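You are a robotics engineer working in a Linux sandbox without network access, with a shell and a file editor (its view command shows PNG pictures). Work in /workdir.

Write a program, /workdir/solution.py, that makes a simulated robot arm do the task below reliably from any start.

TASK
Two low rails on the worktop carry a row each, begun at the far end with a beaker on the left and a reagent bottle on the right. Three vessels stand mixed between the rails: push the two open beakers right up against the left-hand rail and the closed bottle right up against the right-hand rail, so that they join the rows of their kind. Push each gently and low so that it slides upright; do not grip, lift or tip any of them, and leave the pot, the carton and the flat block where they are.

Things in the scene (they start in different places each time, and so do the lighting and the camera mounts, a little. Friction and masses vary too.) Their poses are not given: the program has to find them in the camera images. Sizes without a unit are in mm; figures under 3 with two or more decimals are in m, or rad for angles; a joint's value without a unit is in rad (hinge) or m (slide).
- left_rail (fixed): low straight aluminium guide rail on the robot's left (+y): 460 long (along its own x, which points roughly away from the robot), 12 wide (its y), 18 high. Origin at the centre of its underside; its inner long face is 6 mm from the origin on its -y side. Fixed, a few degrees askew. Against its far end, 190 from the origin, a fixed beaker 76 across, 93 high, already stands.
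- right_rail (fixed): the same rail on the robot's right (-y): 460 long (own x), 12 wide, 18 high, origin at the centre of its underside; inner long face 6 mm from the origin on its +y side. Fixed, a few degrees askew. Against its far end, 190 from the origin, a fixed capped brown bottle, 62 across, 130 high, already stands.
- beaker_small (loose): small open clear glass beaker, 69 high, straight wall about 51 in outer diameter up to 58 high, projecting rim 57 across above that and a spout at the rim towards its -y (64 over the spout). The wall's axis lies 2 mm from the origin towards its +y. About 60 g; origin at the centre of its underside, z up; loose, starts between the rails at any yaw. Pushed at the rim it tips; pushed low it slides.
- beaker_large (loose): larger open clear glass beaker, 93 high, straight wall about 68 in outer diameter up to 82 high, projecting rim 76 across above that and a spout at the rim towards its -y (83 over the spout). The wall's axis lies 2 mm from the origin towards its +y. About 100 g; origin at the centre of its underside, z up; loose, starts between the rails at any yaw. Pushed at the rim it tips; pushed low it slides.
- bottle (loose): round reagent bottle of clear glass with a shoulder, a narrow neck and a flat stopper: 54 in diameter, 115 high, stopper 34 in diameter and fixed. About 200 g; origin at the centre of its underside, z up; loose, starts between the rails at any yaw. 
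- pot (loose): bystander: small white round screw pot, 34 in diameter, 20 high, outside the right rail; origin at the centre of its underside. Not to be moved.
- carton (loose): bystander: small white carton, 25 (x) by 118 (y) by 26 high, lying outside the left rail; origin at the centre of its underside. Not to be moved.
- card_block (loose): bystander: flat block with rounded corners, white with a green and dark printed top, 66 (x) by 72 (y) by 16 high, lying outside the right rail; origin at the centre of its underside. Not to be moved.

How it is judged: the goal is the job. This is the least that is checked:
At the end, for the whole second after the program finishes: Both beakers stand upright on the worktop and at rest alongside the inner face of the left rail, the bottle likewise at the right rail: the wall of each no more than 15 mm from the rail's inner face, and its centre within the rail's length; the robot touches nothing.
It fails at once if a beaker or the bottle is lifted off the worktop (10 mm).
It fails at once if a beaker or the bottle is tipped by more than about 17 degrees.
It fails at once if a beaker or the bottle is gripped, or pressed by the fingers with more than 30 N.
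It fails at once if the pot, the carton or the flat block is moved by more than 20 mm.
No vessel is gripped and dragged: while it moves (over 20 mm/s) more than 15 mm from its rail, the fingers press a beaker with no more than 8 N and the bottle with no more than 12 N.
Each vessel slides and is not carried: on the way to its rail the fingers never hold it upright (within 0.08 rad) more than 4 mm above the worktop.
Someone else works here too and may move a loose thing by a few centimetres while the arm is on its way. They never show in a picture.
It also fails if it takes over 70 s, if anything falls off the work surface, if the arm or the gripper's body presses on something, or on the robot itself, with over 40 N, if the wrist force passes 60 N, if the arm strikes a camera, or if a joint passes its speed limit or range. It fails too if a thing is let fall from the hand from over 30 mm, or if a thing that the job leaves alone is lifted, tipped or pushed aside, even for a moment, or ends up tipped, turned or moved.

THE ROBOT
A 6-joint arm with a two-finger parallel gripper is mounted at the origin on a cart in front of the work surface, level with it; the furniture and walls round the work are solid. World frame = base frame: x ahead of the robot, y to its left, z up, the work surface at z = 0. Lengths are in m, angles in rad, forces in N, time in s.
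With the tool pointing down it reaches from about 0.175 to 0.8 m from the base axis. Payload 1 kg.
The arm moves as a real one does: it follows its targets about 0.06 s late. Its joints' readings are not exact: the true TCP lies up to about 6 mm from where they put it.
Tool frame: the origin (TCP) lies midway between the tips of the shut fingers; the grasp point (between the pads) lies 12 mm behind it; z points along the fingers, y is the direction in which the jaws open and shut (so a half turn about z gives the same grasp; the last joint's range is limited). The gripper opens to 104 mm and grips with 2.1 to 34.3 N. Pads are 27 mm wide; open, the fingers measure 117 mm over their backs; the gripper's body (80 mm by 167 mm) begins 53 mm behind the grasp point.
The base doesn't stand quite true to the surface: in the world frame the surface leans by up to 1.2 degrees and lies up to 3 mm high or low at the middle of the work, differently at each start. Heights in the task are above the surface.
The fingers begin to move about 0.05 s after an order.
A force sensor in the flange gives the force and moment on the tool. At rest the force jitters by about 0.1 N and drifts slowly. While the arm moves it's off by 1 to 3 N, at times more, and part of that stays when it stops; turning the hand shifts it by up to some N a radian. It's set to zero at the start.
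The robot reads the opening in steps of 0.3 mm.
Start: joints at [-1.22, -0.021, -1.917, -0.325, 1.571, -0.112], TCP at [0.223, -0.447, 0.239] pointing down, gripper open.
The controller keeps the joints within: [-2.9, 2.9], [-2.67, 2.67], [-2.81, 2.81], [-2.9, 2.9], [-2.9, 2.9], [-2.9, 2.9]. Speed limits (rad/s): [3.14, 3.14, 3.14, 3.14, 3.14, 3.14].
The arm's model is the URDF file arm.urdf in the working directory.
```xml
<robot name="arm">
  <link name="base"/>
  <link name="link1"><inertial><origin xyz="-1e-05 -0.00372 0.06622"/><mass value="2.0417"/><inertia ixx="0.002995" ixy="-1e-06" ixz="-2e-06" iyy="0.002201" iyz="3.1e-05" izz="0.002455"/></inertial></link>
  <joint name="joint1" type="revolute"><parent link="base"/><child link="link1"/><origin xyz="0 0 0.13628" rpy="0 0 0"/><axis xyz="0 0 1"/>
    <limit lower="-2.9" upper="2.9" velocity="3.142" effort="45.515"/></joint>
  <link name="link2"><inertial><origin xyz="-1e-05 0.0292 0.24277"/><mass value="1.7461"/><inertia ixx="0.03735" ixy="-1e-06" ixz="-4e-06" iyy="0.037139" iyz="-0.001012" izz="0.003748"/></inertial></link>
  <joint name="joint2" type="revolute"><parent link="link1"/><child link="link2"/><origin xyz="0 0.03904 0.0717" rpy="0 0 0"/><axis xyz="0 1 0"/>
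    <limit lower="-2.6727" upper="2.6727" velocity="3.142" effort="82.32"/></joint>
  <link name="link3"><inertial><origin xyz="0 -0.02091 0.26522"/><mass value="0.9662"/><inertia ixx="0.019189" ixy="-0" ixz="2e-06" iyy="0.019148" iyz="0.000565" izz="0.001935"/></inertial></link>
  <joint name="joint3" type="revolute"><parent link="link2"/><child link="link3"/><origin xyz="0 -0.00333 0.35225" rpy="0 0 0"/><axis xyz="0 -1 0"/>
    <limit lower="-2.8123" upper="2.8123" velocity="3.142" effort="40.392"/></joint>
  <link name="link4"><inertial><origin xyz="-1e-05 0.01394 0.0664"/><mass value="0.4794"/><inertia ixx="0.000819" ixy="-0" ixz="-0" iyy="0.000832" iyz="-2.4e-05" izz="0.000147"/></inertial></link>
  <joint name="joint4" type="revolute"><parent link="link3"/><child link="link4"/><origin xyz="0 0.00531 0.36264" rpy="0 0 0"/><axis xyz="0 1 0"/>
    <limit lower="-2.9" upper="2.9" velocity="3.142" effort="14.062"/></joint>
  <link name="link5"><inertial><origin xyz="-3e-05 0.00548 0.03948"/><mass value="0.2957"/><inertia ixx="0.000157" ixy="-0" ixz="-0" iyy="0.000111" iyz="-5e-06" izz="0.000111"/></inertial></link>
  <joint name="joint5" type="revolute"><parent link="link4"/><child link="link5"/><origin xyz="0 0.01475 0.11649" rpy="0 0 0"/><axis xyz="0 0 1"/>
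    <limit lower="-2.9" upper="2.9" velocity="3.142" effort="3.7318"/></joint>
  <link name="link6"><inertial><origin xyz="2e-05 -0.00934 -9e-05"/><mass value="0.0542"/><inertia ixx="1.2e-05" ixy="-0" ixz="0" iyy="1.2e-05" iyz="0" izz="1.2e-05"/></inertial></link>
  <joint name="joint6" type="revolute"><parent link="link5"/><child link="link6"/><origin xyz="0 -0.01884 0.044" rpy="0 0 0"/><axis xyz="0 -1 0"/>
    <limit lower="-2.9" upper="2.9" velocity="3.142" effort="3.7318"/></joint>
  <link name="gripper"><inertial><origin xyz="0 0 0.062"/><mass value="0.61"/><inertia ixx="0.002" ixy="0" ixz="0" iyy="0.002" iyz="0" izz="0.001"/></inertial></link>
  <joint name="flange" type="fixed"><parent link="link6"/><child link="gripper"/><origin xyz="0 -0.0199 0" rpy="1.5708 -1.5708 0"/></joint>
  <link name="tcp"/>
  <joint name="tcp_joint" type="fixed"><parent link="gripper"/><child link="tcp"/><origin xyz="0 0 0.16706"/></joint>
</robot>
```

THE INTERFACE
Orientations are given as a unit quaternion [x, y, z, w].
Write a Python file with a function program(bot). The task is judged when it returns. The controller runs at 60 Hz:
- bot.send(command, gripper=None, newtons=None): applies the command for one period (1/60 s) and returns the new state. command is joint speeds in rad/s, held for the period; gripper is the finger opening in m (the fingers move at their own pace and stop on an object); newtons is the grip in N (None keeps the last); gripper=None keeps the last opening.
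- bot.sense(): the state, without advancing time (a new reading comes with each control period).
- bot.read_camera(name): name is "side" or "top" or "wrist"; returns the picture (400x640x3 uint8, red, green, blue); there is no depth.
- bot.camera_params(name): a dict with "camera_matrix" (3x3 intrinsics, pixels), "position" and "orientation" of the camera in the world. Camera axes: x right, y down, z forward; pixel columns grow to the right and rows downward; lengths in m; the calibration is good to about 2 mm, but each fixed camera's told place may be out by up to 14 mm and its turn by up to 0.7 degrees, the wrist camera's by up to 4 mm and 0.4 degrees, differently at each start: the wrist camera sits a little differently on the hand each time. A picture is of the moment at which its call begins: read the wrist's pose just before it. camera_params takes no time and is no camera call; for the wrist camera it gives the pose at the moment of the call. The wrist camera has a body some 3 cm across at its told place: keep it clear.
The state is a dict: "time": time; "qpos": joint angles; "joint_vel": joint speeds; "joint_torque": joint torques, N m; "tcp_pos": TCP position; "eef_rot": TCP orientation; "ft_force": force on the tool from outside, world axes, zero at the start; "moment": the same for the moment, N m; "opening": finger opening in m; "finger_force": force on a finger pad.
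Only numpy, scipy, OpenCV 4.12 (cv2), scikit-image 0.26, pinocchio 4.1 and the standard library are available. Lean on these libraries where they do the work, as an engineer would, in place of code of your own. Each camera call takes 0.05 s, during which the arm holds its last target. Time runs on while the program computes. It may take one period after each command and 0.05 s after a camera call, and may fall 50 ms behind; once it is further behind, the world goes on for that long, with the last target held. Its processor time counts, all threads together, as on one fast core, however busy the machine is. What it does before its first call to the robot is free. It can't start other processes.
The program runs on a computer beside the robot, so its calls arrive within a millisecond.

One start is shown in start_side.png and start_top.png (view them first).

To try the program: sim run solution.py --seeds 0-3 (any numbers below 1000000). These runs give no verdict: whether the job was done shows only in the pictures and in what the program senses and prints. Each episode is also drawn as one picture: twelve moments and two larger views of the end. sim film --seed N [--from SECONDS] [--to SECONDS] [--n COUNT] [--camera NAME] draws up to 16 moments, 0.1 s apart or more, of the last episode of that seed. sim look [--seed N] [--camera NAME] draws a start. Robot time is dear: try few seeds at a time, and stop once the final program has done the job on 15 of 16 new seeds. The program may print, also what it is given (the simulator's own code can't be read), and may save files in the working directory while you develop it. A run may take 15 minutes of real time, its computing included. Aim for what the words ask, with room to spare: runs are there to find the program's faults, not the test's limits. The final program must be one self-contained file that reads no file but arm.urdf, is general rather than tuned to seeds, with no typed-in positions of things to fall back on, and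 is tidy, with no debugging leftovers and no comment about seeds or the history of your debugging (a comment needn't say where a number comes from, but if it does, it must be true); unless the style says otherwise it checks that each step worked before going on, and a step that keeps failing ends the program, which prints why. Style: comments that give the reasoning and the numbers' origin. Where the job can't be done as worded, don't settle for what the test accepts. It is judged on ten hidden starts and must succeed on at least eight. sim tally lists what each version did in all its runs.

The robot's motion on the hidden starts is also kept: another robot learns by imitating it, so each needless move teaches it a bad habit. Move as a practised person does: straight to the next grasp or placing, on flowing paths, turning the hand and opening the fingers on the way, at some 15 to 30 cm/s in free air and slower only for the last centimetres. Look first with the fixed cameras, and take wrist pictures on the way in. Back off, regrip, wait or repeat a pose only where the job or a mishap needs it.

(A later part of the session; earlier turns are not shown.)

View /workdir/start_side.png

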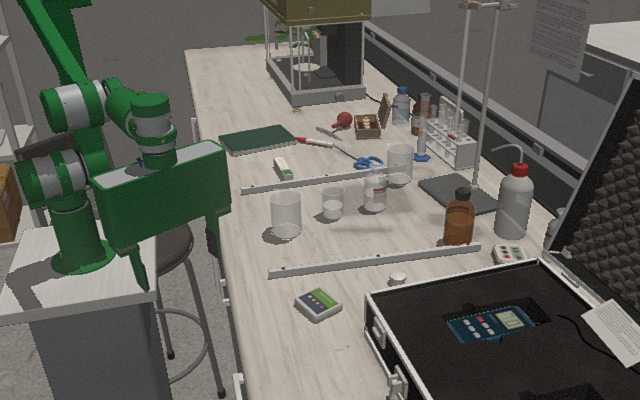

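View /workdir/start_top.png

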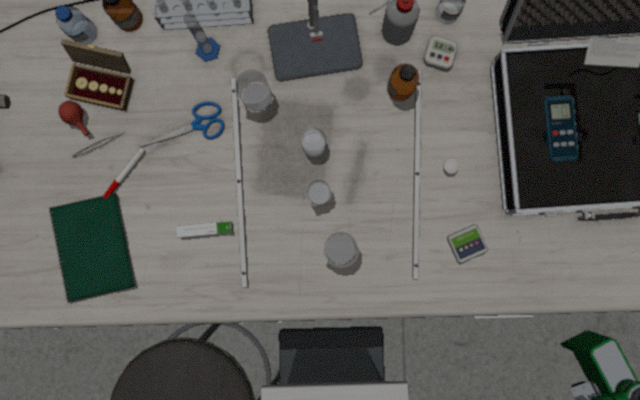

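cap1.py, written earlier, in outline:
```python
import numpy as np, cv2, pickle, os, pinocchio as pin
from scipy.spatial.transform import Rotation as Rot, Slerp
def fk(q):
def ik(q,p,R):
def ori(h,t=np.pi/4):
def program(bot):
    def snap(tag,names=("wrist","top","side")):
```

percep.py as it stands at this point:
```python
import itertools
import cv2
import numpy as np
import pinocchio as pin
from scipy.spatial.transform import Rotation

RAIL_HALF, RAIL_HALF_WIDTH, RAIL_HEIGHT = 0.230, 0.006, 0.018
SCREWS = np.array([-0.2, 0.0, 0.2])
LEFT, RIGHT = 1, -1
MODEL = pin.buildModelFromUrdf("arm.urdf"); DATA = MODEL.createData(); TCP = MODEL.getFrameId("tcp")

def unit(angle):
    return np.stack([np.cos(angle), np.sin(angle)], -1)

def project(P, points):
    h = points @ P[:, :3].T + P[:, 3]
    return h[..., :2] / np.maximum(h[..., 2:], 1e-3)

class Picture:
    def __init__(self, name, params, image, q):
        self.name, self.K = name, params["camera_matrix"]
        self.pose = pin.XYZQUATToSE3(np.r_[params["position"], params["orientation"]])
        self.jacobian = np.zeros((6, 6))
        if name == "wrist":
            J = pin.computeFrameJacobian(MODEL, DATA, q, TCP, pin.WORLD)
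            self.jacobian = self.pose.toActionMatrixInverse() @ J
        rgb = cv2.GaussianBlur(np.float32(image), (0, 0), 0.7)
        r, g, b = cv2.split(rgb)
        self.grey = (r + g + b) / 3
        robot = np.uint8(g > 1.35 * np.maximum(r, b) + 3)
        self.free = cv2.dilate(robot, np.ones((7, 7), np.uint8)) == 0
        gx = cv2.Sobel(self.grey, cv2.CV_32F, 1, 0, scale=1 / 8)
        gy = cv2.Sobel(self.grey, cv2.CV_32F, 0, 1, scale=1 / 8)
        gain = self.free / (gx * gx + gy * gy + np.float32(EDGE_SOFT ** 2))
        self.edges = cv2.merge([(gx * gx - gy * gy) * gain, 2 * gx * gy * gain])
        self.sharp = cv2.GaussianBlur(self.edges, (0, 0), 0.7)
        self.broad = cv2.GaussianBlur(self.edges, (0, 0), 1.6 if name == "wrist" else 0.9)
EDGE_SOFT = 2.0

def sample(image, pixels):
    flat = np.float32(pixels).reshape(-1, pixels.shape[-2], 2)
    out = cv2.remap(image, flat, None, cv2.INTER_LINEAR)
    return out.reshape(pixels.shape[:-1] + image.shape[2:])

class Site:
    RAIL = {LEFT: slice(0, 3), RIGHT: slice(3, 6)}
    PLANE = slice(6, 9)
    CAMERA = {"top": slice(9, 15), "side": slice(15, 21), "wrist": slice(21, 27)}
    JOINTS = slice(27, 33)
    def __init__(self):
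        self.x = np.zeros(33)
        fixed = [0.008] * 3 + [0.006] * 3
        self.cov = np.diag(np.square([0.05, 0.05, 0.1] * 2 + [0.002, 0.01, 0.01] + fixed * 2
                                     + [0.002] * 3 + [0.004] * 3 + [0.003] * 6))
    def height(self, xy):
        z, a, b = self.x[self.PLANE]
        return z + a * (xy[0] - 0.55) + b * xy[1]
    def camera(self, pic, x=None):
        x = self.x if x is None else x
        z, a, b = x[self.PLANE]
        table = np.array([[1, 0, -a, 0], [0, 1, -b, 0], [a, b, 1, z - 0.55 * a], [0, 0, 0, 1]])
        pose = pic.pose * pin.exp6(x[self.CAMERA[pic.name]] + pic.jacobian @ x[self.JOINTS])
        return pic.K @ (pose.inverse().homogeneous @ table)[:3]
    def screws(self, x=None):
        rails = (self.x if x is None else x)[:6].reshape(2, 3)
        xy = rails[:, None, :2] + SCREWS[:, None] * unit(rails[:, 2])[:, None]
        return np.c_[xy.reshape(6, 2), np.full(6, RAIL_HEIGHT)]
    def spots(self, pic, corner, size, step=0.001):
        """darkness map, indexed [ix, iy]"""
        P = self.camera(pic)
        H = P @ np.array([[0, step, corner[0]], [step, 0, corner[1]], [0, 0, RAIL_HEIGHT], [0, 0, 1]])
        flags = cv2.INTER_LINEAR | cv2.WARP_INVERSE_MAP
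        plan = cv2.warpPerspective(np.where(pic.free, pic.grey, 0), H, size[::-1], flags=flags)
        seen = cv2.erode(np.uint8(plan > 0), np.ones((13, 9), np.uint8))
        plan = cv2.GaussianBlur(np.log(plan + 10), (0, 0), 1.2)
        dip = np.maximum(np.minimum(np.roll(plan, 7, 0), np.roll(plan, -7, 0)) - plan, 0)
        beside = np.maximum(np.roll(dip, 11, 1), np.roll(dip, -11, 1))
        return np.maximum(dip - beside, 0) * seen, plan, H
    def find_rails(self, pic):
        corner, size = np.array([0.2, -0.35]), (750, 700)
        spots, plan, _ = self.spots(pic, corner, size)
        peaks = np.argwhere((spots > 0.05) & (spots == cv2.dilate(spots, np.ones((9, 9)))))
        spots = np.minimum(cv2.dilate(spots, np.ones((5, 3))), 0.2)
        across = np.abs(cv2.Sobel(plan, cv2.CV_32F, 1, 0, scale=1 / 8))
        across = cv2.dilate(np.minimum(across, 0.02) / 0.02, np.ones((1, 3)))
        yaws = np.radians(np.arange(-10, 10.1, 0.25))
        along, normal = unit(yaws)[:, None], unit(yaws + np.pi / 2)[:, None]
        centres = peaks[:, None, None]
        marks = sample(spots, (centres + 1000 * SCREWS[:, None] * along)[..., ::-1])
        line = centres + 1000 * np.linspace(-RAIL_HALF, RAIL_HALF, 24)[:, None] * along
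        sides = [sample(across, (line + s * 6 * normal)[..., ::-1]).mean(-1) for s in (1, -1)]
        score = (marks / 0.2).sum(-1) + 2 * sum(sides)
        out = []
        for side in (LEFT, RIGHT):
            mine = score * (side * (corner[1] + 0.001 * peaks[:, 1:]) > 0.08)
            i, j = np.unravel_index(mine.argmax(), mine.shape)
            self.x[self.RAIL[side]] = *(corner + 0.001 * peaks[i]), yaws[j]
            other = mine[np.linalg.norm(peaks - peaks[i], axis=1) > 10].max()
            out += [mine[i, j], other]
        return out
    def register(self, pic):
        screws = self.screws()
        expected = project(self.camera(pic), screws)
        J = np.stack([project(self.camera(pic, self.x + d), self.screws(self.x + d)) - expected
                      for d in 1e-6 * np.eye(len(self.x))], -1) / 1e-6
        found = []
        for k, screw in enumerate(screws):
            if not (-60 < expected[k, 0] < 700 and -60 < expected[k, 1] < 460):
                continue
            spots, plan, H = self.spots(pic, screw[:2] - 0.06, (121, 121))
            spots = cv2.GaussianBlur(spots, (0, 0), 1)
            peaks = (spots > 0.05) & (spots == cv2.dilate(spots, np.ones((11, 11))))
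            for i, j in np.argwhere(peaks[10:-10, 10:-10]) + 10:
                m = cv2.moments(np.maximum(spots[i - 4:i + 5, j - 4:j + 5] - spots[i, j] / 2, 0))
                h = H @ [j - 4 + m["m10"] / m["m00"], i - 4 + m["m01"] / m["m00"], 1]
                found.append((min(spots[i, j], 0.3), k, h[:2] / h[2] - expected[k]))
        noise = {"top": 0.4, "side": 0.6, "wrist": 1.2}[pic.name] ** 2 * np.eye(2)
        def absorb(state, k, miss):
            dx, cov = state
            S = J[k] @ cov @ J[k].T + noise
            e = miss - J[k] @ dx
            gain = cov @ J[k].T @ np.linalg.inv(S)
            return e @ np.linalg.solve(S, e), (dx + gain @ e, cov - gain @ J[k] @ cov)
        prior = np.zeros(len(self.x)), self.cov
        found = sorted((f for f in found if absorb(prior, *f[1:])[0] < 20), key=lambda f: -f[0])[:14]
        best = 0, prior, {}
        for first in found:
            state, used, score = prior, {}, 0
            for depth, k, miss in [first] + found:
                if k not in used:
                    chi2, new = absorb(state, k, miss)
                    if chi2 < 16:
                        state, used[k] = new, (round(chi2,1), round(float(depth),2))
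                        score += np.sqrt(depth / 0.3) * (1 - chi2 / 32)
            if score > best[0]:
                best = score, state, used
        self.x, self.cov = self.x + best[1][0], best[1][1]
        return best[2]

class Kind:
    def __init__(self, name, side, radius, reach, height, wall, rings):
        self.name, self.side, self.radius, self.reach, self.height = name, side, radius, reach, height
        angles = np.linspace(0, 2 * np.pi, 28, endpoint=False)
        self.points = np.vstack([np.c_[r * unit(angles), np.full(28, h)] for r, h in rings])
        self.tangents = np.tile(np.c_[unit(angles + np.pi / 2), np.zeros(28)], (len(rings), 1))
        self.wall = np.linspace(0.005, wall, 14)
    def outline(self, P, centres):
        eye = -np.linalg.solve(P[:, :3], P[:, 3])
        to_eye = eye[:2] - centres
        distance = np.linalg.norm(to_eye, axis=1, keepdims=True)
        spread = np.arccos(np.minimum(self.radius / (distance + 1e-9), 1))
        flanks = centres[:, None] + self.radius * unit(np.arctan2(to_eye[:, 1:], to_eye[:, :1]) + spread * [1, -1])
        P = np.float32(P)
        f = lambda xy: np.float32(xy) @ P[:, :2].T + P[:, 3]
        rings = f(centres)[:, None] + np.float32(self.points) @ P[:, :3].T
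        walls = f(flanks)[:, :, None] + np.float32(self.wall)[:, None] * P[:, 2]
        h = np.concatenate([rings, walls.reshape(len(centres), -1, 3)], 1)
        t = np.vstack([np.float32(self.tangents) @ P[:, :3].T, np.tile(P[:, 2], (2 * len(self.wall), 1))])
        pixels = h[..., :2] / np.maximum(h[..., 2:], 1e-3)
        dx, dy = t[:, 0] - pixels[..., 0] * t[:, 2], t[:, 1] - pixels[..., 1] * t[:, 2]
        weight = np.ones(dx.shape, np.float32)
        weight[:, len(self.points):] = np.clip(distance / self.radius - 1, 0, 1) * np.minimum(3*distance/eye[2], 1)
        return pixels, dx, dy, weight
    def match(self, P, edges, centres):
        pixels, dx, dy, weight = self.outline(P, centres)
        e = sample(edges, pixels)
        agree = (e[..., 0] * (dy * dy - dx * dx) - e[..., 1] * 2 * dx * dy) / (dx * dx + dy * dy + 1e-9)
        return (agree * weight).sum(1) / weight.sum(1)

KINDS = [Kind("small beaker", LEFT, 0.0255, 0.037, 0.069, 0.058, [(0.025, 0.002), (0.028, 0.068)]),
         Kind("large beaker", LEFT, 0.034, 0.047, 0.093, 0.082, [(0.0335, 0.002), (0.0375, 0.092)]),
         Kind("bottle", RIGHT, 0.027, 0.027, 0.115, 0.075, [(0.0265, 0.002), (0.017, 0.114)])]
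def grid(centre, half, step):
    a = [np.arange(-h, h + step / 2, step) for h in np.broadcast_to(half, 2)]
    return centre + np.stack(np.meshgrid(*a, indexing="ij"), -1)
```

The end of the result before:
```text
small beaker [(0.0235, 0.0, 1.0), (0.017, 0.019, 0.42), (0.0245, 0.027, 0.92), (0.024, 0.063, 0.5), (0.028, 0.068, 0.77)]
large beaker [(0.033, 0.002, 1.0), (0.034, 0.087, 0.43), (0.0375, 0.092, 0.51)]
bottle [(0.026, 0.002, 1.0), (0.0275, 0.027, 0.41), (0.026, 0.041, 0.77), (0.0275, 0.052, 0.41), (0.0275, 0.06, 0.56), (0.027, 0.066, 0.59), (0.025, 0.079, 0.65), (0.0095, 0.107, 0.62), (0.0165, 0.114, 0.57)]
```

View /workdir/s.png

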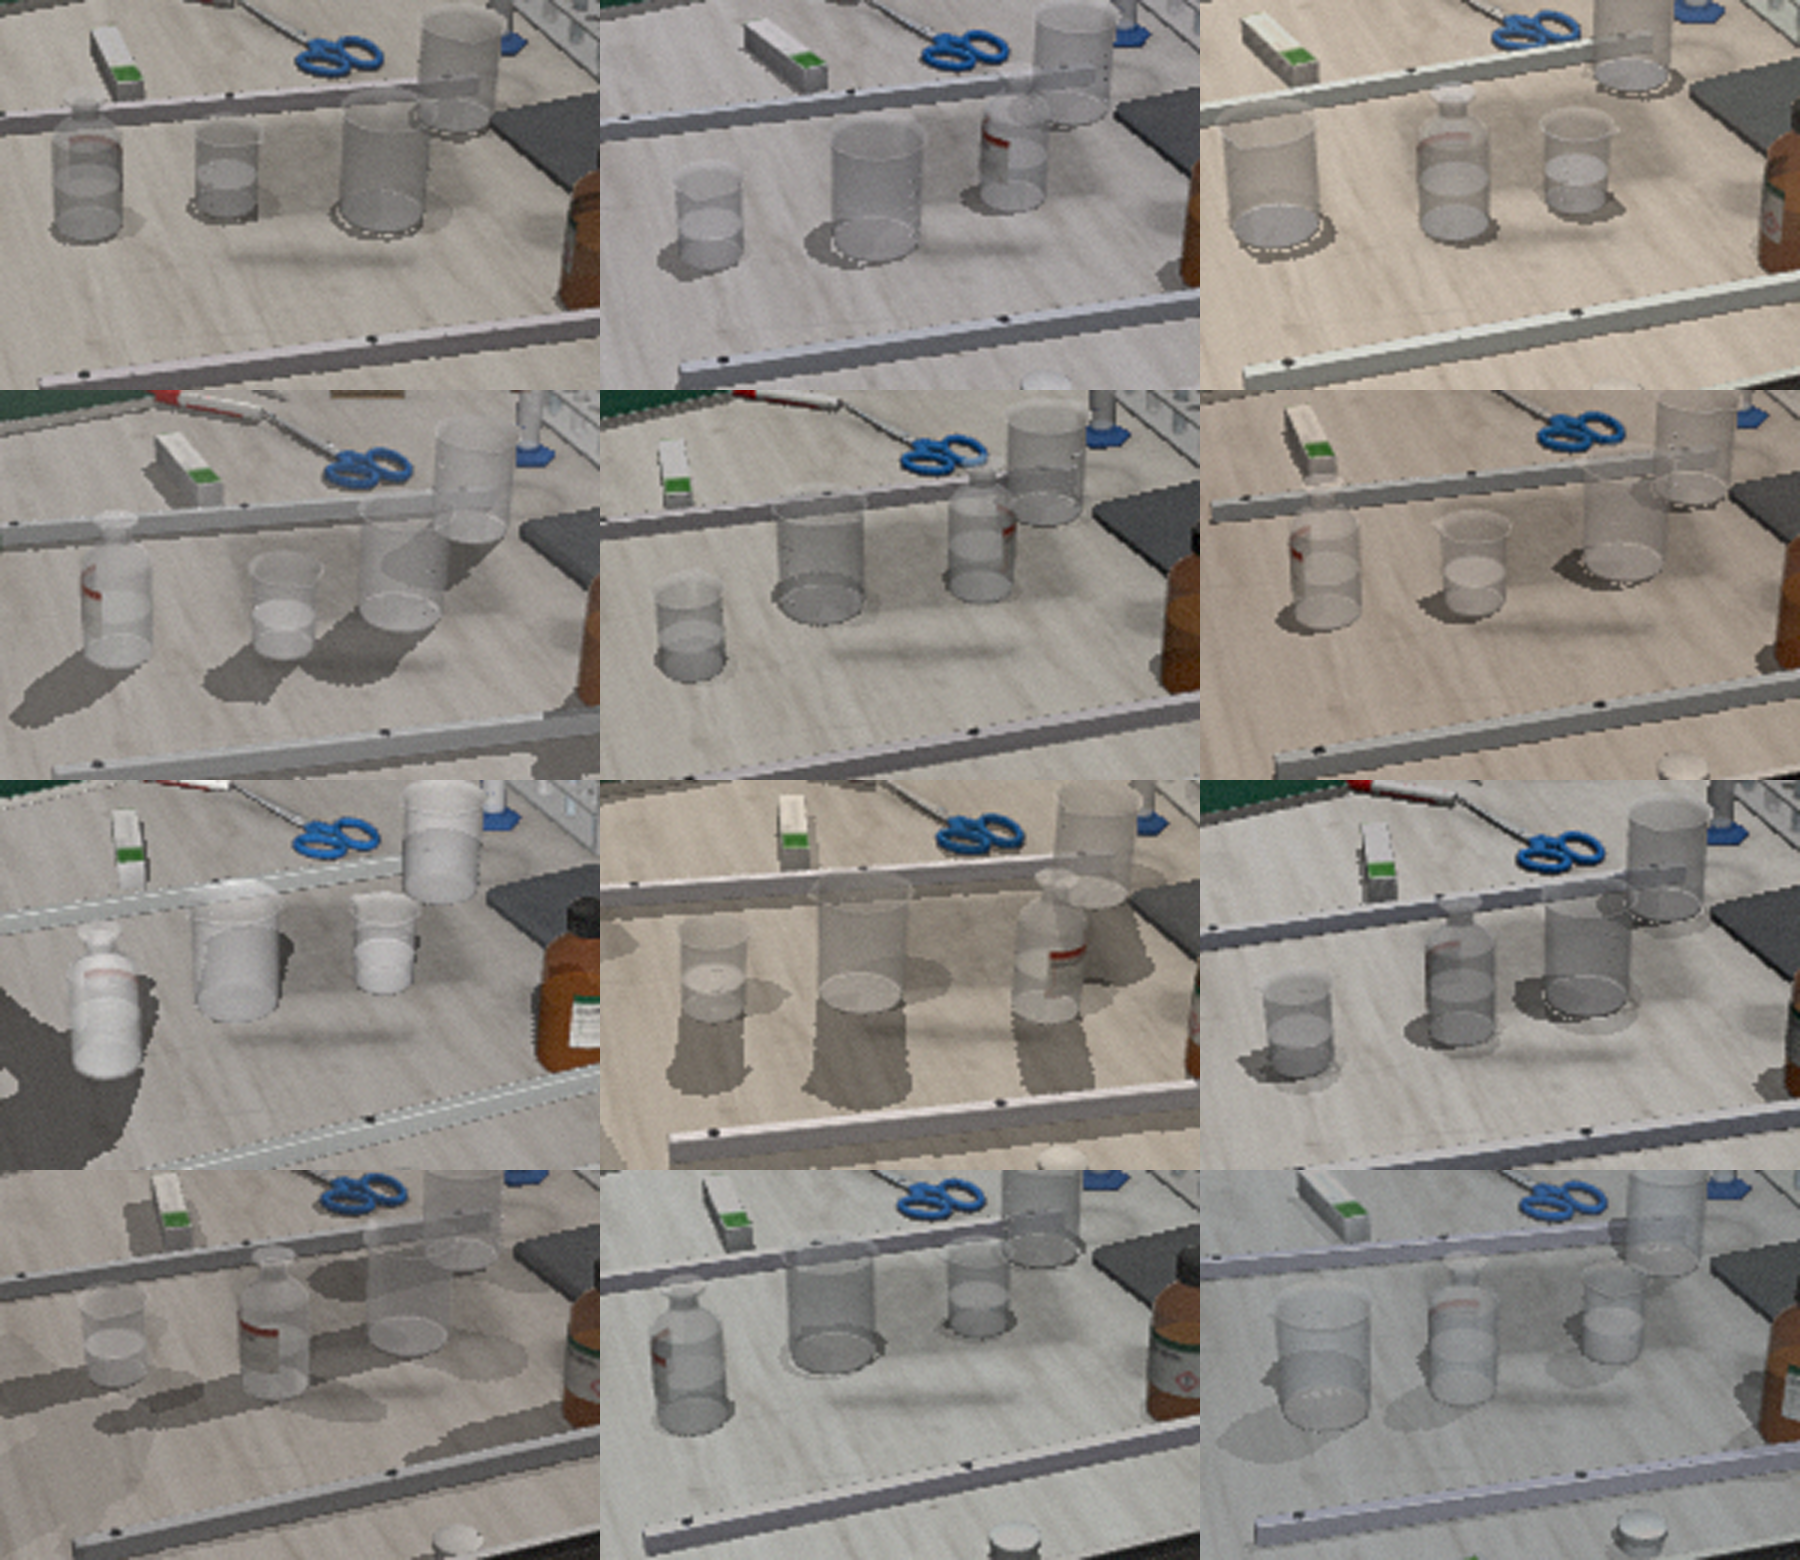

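```bash
cd /workdir; python - <<'E'
s=open('percep.py').read()
s=s.replace("[(0.025, 0.002), (0.028, 0.068)]","[(0.024, 0.001), (0.0245, 0.027), (0.028, 0.068)]")
s=s.replace("[(0.0335, 0.002), (0.0375, 0.092)]","[(0.033, 0.002), (0.0375, 0.092)]")
s=s.replace("[(0.0265, 0.002), (0.017, 0.114)]","[(0.026, 0.002), (0.026, 0.041), (0.025, 0.079), (0.0165, 0.114)]")
s=s.replace("        self.free =","        self.red = (r - g) / (r + g + 20)\n        self.free =")
s+='''
def peaks_of(score, count):
    score = np.float32(score)
    where = np.argwhere(score == cv2.dilate(score, np.ones((5, 5))))
    return where[np.argsort(-score[tuple(where.T)])[:count]]
def candidates(site, kind, pics, cells, allowed, count):
    views = [(site.camera(p), p) for p in pics]
    coarse = np.full(allowed.shape, -1.0)
    coarse[allowed] = sum(kind.match(P, p.broad, cells[allowed]) for P, p in views)
    out = []
    for i, j in peaks_of(coarse, count):
        fine = grid(cells[i, j], 0.003, 0.001).reshape(-1, 2)
        s = np.array([kind.match(P, p.sharp, fine) for P, p in views])
        b = s.sum(0).argmax()
        out.append((s[:, b].sum(), fine[b], s[:, b]))
    return out
def redness(site, pic, xy):
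    P = site.camera(pic)
    ring = lambda h: sample(pic.red, project(P, np.c_[xy + 0.026 * unit(np.linspace(0, 2 * np.pi, 40)), np.full(40, h)])[None])[0]
    band = np.max([ring(h) for h in (0.060, 0.063, 0.066)], 0)
    return np.sort(band)[-6:].mean() - np.median(band)
def survey(site, pics):
    l, r = site.x[0:3], site.x[3:6]
    cells = grid((l[:2] + r[:2]) / 2, (0.22, 0.14), 0.004)
    allowed = np.ones(cells.shape[:2], bool)
    for rail, side in ((l, 1), (r, -1)):
        allowed &= -side * ((cells - rail[:2]) @ unit(rail[2] + np.pi / 2)) > 0.07
    opts = [candidates(site, k, pics, cells, allowed, 6) for k in KINDS]
    res = []
    for c in itertools.product(*opts):
        if all(np.linalg.norm(a[1] - b[1]) > 0.05 for a, b in itertools.combinations(c, 2)):
            res.append((sum(a[0] for a in c), c))
    return sorted(res, key=lambda r: -r[0])
'''
open('percep.py','w').write(s)
E
cat > t4.py <<'E'
import pickle,glob,time
from percep import *
np.set_printoptions(precision=3,suppress=True,linewidth=200,legacy='1.25')
D=[pickle.load(open(f,'rb')) for f in sorted(glob.glob('data/c0_*'))]
nom={n:dict(camera_matrix=D[0][n]['p']['camera_matrix'],position=np.mean([d[n]['p']['position'] for d in D],0),orientation=Rotation.from_quat([d[n]['p']['orientation'] for d in D]).mean().as_quat()) for n in('top','side')}
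rng=np.random.default_rng(0);tiles=[];store={}
for seed in range(4,40):
    P={n:Picture(n,nom[n],cv2.imread(f'looks/{n}_{seed}.png')[...,::-1],None) for n in nom}
    S=Site();m=S.find_rails(P['top']);S.cov[9:21,9:21]*=6;a=S.register(P['top'])
    x,c=S.x.copy(),S.cov.copy();best=None
    for it in range(25):
        S.x,S.cov=x.copy(),c.copy()
        if it:S.x[18:20]+=rng.normal(0,.025,2)
        S.register(P['side']);S.cov=c.copy();b=S.register(P['side']);sc=sum(v[1] for v in b.values())
        if best is None or sc>best[0]+.02:best=sc,S.x.copy(),b
    S.x=best[1];t=time.time();res=survey(S,list(P.values()));t=time.time()-t
    c=res[0][1];alt=next(r for r in res if max(np.linalg.norm(u[1]-v[1]) for u,v in zip(c,r[1]))>.012)
    print(seed,np.round(m,1),len(a),len(best[2]),'margin %.2f'%(res[0][0]-alt[0]),[v[2] for v in c],np.array([redness(S,P['side'],v[1]) for v in c]),'%.2f'%t)
    store[seed]=S.x[:6],[v[1] for v in c]
    im=cv2.resize(cv2.imread(f'looks/side_{seed}.png'),None,fx=2,fy=2,interpolation=2)
    for k,v,col in zip(KINDS,c,((255,0,0),(0,200,0),(0,0,255))):
        for p in k.outline(S.camera(P['side']),v[1][None])[0][0][::2]:im[int(p[1]*2+1),int(p[0]*2+1)]=col;im[int(p[1]*2),int(p[0]*2+1)]=col
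    tiles.append(im[290:510,490:820])
cv2.imwrite('s.png',np.vstack([np.hstack(tiles[i*6:i*6+6]) for i in range(6)]))
pickle.dump(store,open('data/layouts.pk','wb'))
E
python t4.py
```

View /workdir/s.png

```text
4 [5.7 3.9 5.8 4.1] 6 6 margin 0.26 [array([0.585, 0.456], dtype=float32), array([0.466, 0.34 ], dtype=float32), array([0.59 , 0.533], dtype=float32)] [0.002 0.002 0.038] 0.15
5 [5.9 5.2 5.7 4.2] 6 6 margin 0.24 [array([0.562, 0.425], dtype=float32), array([0.651, 0.604], dtype=float32), array([0.559, 0.587], dtype=float32)] [0.004 0.005 0.028] 0.14
6 [5.6 4.1 5.7 4. ] 6 5 margin 0.11 [array([0.514, 0.47 ], dtype=float32), array([0.398, 0.406], dtype=float32), array([0.473, 0.411], dtype=float32)] [0.005 0.005 0.199] 0.13
7 [5.8 4.7 6.2 4.5] 6 6 margin 0.24 [array([0.566, 0.507], dtype=float32), array([0.549, 0.57 ], dtype=float32), array([0.607, 0.518], dtype=float32)] [0.003 0.003 0.024] 0.13
8 [5.8 4.  5.7 4.2] 6 6 margin 0.43 [array([0.702, 0.468], dtype=float32), array([0.471, 0.448], dtype=float32), array([0.628, 0.557], dtype=float32)] [0.003 0.002 0.03 ] 0.15
9 [6.1 4.4 6.3 4.3] 6 6 margin 0.25 [array([0.501, 0.384], dtype=float32), array([0.468, 0.404], dtype=float32), array([0.52 , 0.544], dtype=float32)] [0.004 0.002 0.097] 0.12
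10 [6.1 5.3 6.5 4.4] 6 5 margin 0.59 [array([0.649, 0.445], dtype=float32), array([0.577, 0.511], dtype=float32), array([0.678, 0.461], dtype=float32)] [0.003 0.003 0.077] 0.14
11 [6.2 4.2 6.8 4.7] 6 5 margin 0.45 [array([0.701, 0.383], dtype=float32), array([0.588, 0.377], dtype=float32), array([0.724, 0.44 ], dtype=float32)] [0.002 0.003 0.122] 0.13
12 [6.4 4.7 6.2 4.4] 6 6 margin 0.22 [array([0.593, 0.482], dtype=float32), array([0.668, 0.517], dtype=float32), array([0.672, 0.538], dtype=float32)] [0.002 0.002 0.201] 0.15
13 [7.  5.1 6.8 4.7] 6 6 margin 0.46 [array([0.731, 0.442], dtype=float32), array([0.532, 0.461], dtype=float32), array([0.659, 0.543], dtype=float32)] [0.003 0.003 0.205] 0.13
14 [6.1 4.2 5.8 3.9] 6 5 margin 0.48 [array([0.658, 0.48 ], dtype=float32), array([0.692, 0.424], dtype=float32), array([0.62 , 0.546], dtype=float32)] [0.002 0.004 0.14 ] 0.13
15 [5.9 4.  5.5 3.8] 6 5 margin 0.19 [array([0.57 , 0.443], dtype=float32), array([0.602, 0.459], dtype=float32), array([0.605, 0.418], dtype=float32)] [0.006 0.003 0.144] 0.14
16 [6.  5.2 6.  4.1] 6 6 margin 0.31 [array([0.552, 0.484], dtype=float32), array([0.526, 0.434], dtype=float32), array([0.549, 0.489], dtype=float32)] [0.003 0.004 0.1  ] 0.14
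17 [6.2 4.5 6.6 4.4] 6 5 margin 0.18 [array([0.626, 0.438], dtype=float32), array([0.462, 0.359], dtype=float32), array([0.593, 0.515], dtype=float32)] [0.002 0.004 0.133] 0.12
18 [6.2 4.5 6.2 4.4] 6 5 margin 0.57 [array([0.704, 0.476], dtype=float32), array([0.532, 0.57 ], dtype=float32), array([0.719, 0.577], dtype=float32)] [0.003 0.003 0.077] 0.13
19 [6.5 4.6 6.6 4.5] 6 5 margin 0.36 [array([0.653, 0.444], dtype=float32), array([0.596, 0.508], dtype=float32), array([0.629, 0.436], dtype=float32)] [0.006 0.002 0.167] 0.13
20 [6.  4.5 5.9 4. ] 6 5 margin 0.36 [array([0.608, 0.289], dtype=float32), array([0.533, 0.364], dtype=float32), array([0.801, 0.449], dtype=float32)] [0.005 0.003 0.028] 0.13
21 [6.3 4.7 6.1 4.3] 6 6 margin 0.39 [array([0.579, 0.432], dtype=float32), array([0.605, 0.474], dtype=float32), array([0.605, 0.529], dtype=float32)] [0.004 0.003 0.078] 0.12
22 [5.8 4.  6.  4.3] 6 6 margin 0.32 [array([0.574, 0.477], dtype=float32), array([0.458, 0.362], dtype=float32), array([0.636, 0.469], dtype=float32)] [0.003 0.003 0.117] 0.11
23 [6.8 5.2 6.8 4.7] 6 6 margin 0.38 [array([0.68 , 0.476], dtype=float32), array([0.553, 0.515], dtype=float32), array([0.675, 0.428], dtype=float32)] [0.003 0.003 0.225] 0.12
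24 [5.3 4.9 5.6 4. ] 6 5 margin 0.18 [array([0.603, 0.463], dtype=float32), array([0.461, 0.4  ], dtype=float32), array([0.55 , 0.472], dtype=float32)] [0.004 0.005 0.037] 0.13
25 [6.5 4.5 6.5 4.5] 6 6 margin 0.33 [array([0.595, 0.442], dtype=float32), array([0.503, 0.312], dtype=float32), array([0.842, 0.493], dtype=float32)] [0.003 0.003 0.172] 0.13
26 [6.2 4.2 6.3 4.5] 6 6 margin 0.45 [array([0.623, 0.524], dtype=float32), array([0.636, 0.454], dtype=float32), array([0.597, 0.467], dtype=float32)] [0.003 0.005 0.176] 0.12
27 [6.3 4.7 5.8 4.2] 6 5 margin 0.39 [array([0.578, 0.457], dtype=float32), array([0.555, 0.367], dtype=float32), array([0.682, 0.577], dtype=float32)] [0.003 0.004 0.036] 0.14
28 [6.6 4.5 6.6 4.3] 6 6 margin 0.40 [array([0.579, 0.392], dtype=float32), array([0.503, 0.586], dtype=float32), array([0.694, 0.44 ], dtype=float32)] [0.005 0.004 0.229] 0.15
29 [6.6 4.5 6.6 4.6] 6 6 margin 0.31 [array([0.643, 0.461], dtype=float32), array([0.585, 0.273], dtype=float32), array([0.65 , 0.493], dtype=float32)] [0.002 0.003 0.041] 0.15
30 [6.3 4.8 6.3 4.5] 6 5 margin 0.15 [array([0.696, 0.061], dtype=float32), array([0.502, 0.148], dtype=float32), array([0.664, 0.09 ], dtype=float32)] [0.005 0.007 0.107] 0.14
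31 [6.  4.7 6.1 4.4] 5 5 margin 0.26 [array([0.636, 0.457], dtype=float32), array([0.483, 0.288], dtype=float32), array([0.677, 0.491], dtype=float32)] [0.005 0.004 0.214] 0.15
32 [5.8 3.9 5.6 4.1] 6 5 margin 0.35 [array([0.601, 0.43 ], dtype=float32), array([0.656, 0.522], dtype=float32), array([0.635, 0.525], dtype=float32)] [0.003 0.004 0.094] 0.12
33 [6.7 4.5 6.  4.3] 6 5 margin 0.27 [array([0.608, 0.283], dtype=float32), array([0.525, 0.463], dtype=float32), array([0.56 , 0.448], dtype=float32)] [0.008 0.004 0.036] 0.14
34 [6.7 4.4 6.5 4.4] 6 6 margin 0.35 [array([0.603, 0.369], dtype=float32), array([0.456, 0.472], dtype=float32), array([0.669, 0.539], dtype=float32)] [0.003 0.003 0.145] 0.15
35 [6.5 4.3 6.2 4.2] 6 5 margin 0.42 [array([0.657, 0.467], dtype=float32), array([0.543, 0.514], dtype=float32), array([0.638, 0.591], dtype=float32)] [0.003 0.002 0.038] 0.14
36 [5.9 4.1 5.9 4.2] 6 5 margin 0.28 [array([0.555, 0.418], dtype=float32), array([0.465, 0.392], dtype=float32), array([0.557, 0.547], dtype=float32)] [0.004 0.003 0.113] 0.14
37 [6.2 4.3 6.1 4.4] 6 6 margin 0.40 [array([0.548, 0.464], dtype=float32), array([0.592, 0.507], dtype=float32), array([0.635, 0.551], dtype=float32)] [0.003 0.003 0.067] 0.15
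38 [6.  4.1 6.8 4.6] 6 6 margin 0.26 [array([0.614, 0.537], dtype=float32), array([0.53 , 0.466], dtype=float32), array([0.641, 0.579], dtype=float32)] [0.003 0.003 0.032] 0.14
39 [5.8 4.8 5.8 4.2] 6 6 margin 0.37 [array([0.588, 0.388], dtype=float32), array([0.623, 0.575], dtype=float32), array([0.618, 0.551], dtype=float32)] [0.004 0.004 0.044] 0.15
```

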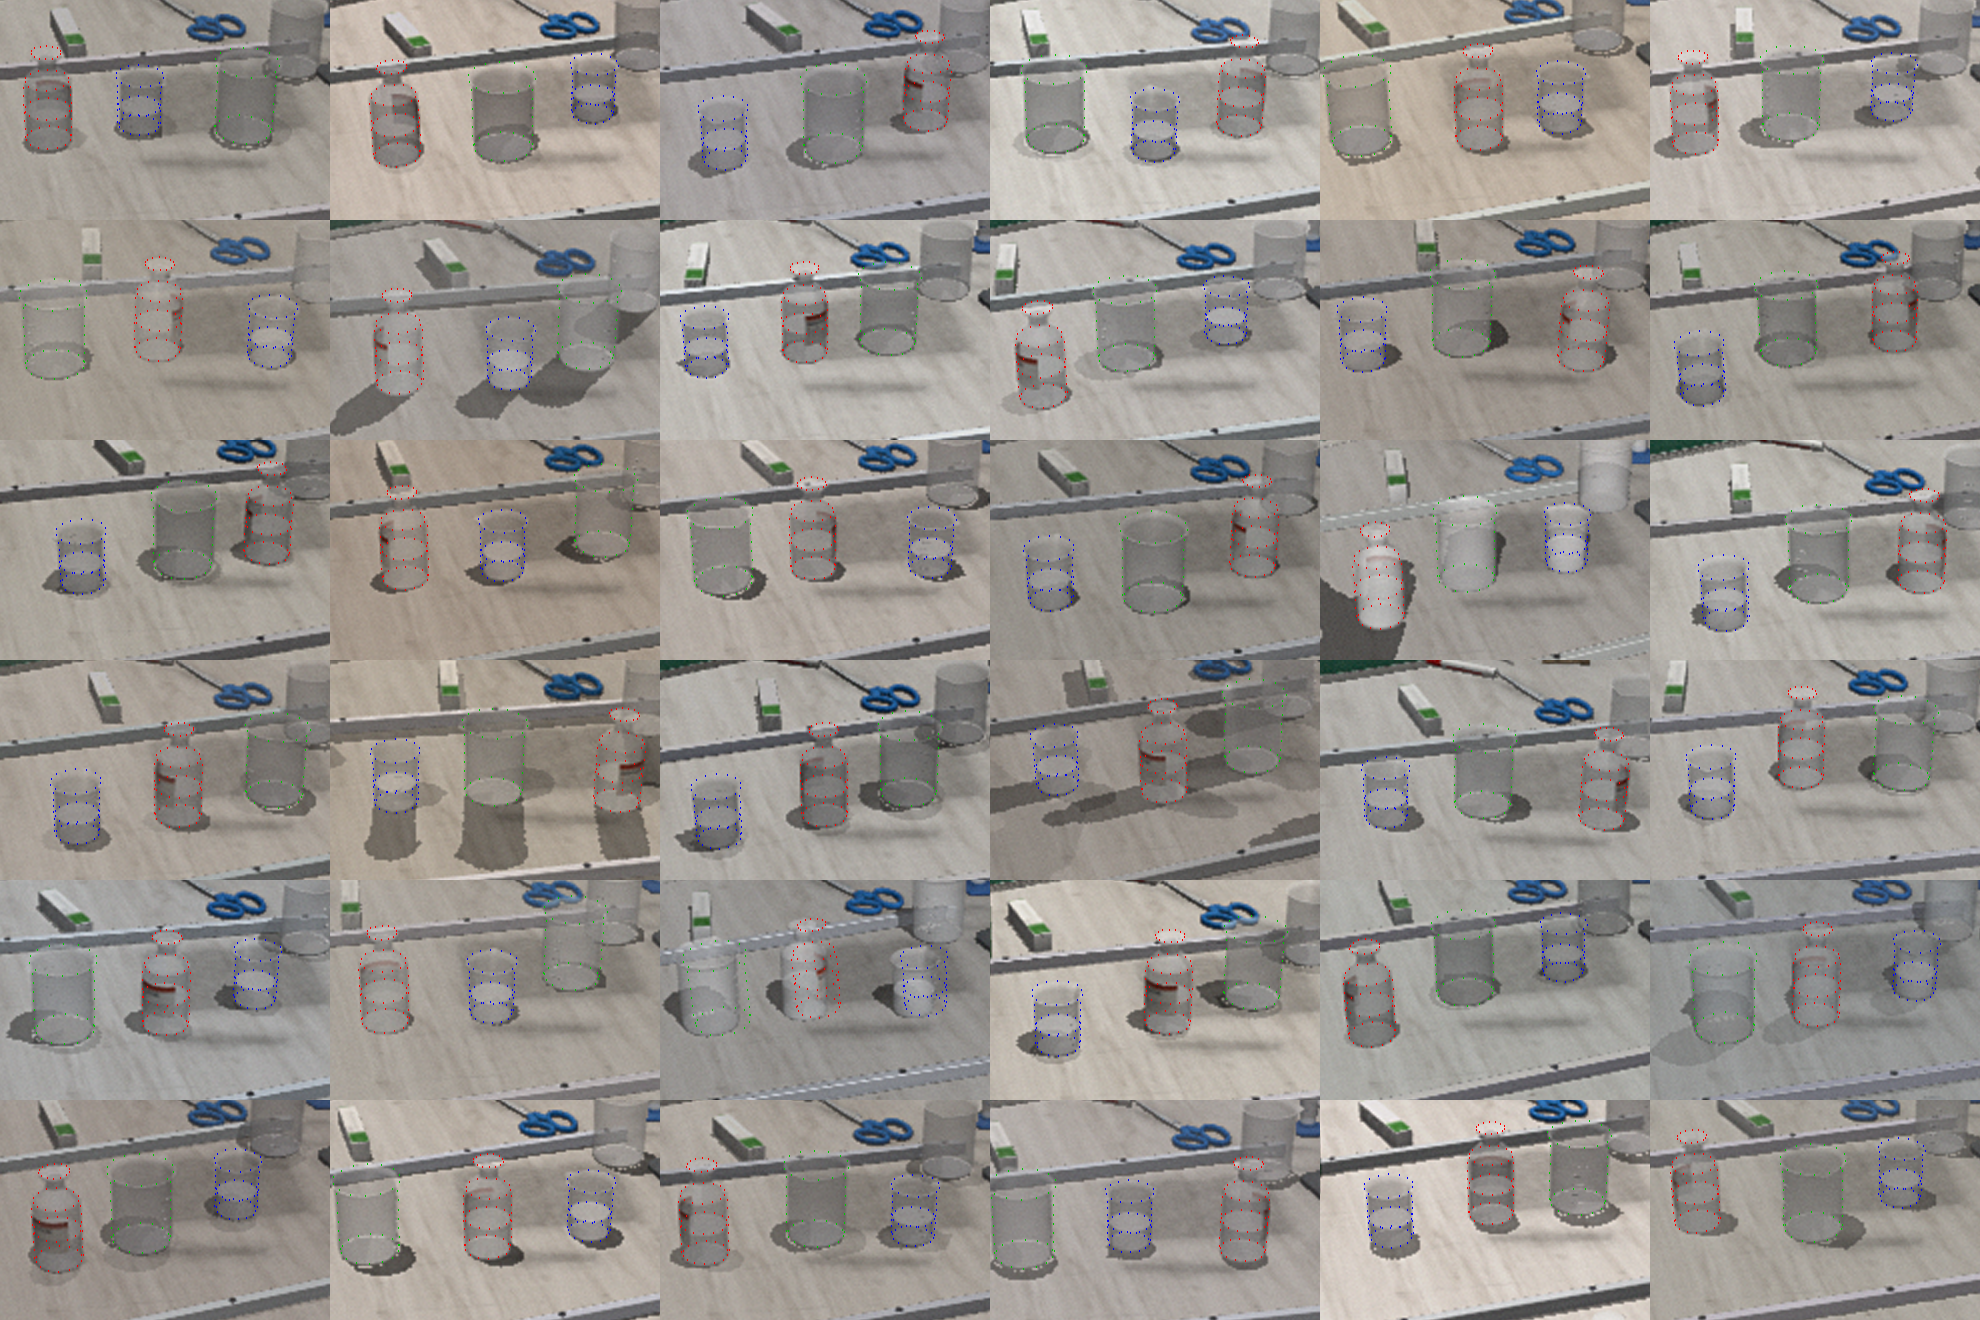

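```bash
cd /workdir; cat > t5.py <<'E'
import pickle,glob
from percep import *
from cap1 import ik,ori,fk
np.set_printoptions(precision=2,suppress=True,linewidth=200,legacy='1.25')
for sg in(1,-1):
  for x in(.42,.57,.73):
    for y in(-.13,.12):
        row=[]
        for a in(-50,-25,0,25,40,50):
            q=np.array([0,.2,-2,-.5,1.57,0.])
            for u in np.linspace(0,1,20):q=ik(q,np.array([.5+(x-.5)*u,sg*y*u,.15-.134*u]),ori(u*sg*np.radians(90+a),np.radians(35)))
            row.append(q[[2,4,5]])
        print(sg,x,y,*row)
d=pickle.load(open('data/c1_4.pkl','rb'));S=Site();out=[]
for i,p in enumerate(d['pics']):
    P=Picture(p['n'],p['p'],p['im'],p['s']['qpos']);p['P']=P
    if i==0:S.find_rails(P)
    if i<2 or p['n']=='wrist': S.register(P)
for p in d['pics']:
    if p['n']!='wrist' and p['tag'] in('h170','touch','mid'):
        t,R=fk(p['s']['qpos']+S.x[S.JOINTS]);M=S.camera(p['P']);im=cv2.resize(p['im'],None,fx=4,fy=4,interpolation=2)
        C=np.array(list(itertools.product((-.04,.04),(-.0835,.0835),(-.065,-.15))));W=C@R.T+t;W[:,2]-=S.height(t);px=project(M,W)*4+1.5
        for a,b in itertools.combinations(range(8),2):
            if (C[a]!=C[b]).sum()==1:cv2.line(im,tuple(px[a].astype(int)),tuple(px[b].astype(int)),(255,0,0) if C[a,0]>0 and C[b,0]>0 else (255,255,0))
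        c=px.mean(0).astype(int);im=np.pad(im,((300,300),(300,300),(0,0)));out.append(im[c[1]+50:c[1]+550,c[0]+60:c[0]+540])
cv2.imwrite('s.png',np.vstack([np.hstack(out[i*4:i*4+4]) for i in range(2)])[...,::-1])
im=cv2.resize(d['pics'][1]['im'][:260,380:600],None,fx=3,fy=3);im2=cv2.resize(d['pics'][0]['im'][:130,220:440],None,fx=6,fy=6)
cv2.imwrite('t.png',np.hstack([im,im2])[...,::-1])
pickle.dump([S.camera(d['pics'][i]['P']) for i in(0,1)],open('data/P.pk','wb'))
E
python t5.py
```

View /workdir/s.png

View /workdir/t.png

```text
1 0.42 -0.13 [-2.49  2.17 -1.36] [-2.34  2.16 -1.89] [-2.15  2.05 -2.32] [-1.99  1.88 -2.67] [-1.92  1.77 -2.85] [-1.88  1.69 -2.97]
1 0.42 0.12 [-2.55  1.96 -0.64] [-2.52  2.15 -1.19] [-2.41  2.18 -1.73] [-2.22  2.09 -2.19] [-2.11  2.   -2.42] [-2.05  1.94 -2.56]
1 0.57 -0.13 [-2.06  2.14 -1.14] [-1.92  2.18 -1.68] [-1.72  2.1  -2.16] [-1.5   1.94 -2.55] [-1.4   1.83 -2.75] [-1.34  1.75 -2.88]
1 0.57 0.12 [-2.12  1.96 -0.63] [-2.07  2.14 -1.15] [-1.93  2.18 -1.69] [-1.72  2.1  -2.16] [-1.59  2.01 -2.41] [-1.51  1.94 -2.56]
1 0.73 -0.13 [-1.51  2.11 -1.01] [-1.35  2.18 -1.54] [-1.07  2.13 -2.05] [-0.7   1.98 -2.47] [-0.43  1.87 -2.69] [-0.17  1.79 -2.82]
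1 0.73 0.12 [-1.57  1.96 -0.62] [-1.49  2.13 -1.12] [-1.31  2.18 -1.66] [-1.01  2.1  -2.15] [-0.78  2.01 -2.4 ] [-0.62  1.94 -2.55]
-1 0.42 -0.13 [-2.45  1.03  1.03] [-2.35  0.96  1.58] [-2.18  1.02  2.07] [-2.01  1.16  2.47] [-1.93  1.26  2.67] [-1.9   1.34  2.79]
-1 0.42 0.12 [-2.51  1.35  0.33] [-2.48  1.09  0.85] [-2.4   0.97  1.4 ] [-2.25  0.99  1.92] [-2.14  1.05  2.19] [-2.07  1.11  2.35]
-1 0.57 -0.13 [-2.03  1.07  0.9 ] [-1.92  0.96  1.44] [-1.73  1.    1.96] [-1.52  1.12  2.39] [-1.41  1.23  2.61] [-1.36  1.3   2.74]
-1 0.57 0.12 [-2.09  1.3   0.41] [-2.04  1.07  0.91] [-1.92  0.96  1.45] [-1.74  1.    1.96] [-1.61  1.07  2.23] [-1.53  1.13  2.39]
-1 0.73 -0.13 [-1.48  1.09  0.83] [-1.34  0.97  1.35] [-1.09  0.98  1.88] [-0.74  1.1   2.33] [-0.47  1.21  2.56] [-0.25  1.28  2.7 ]
-1 0.73 0.12 [-1.54  1.27  0.46] [-1.46  1.06  0.94] [-1.3   0.96  1.47] [-1.03  1.    1.99] [-0.82  1.07  2.26] [-0.66  1.14  2.42]
```

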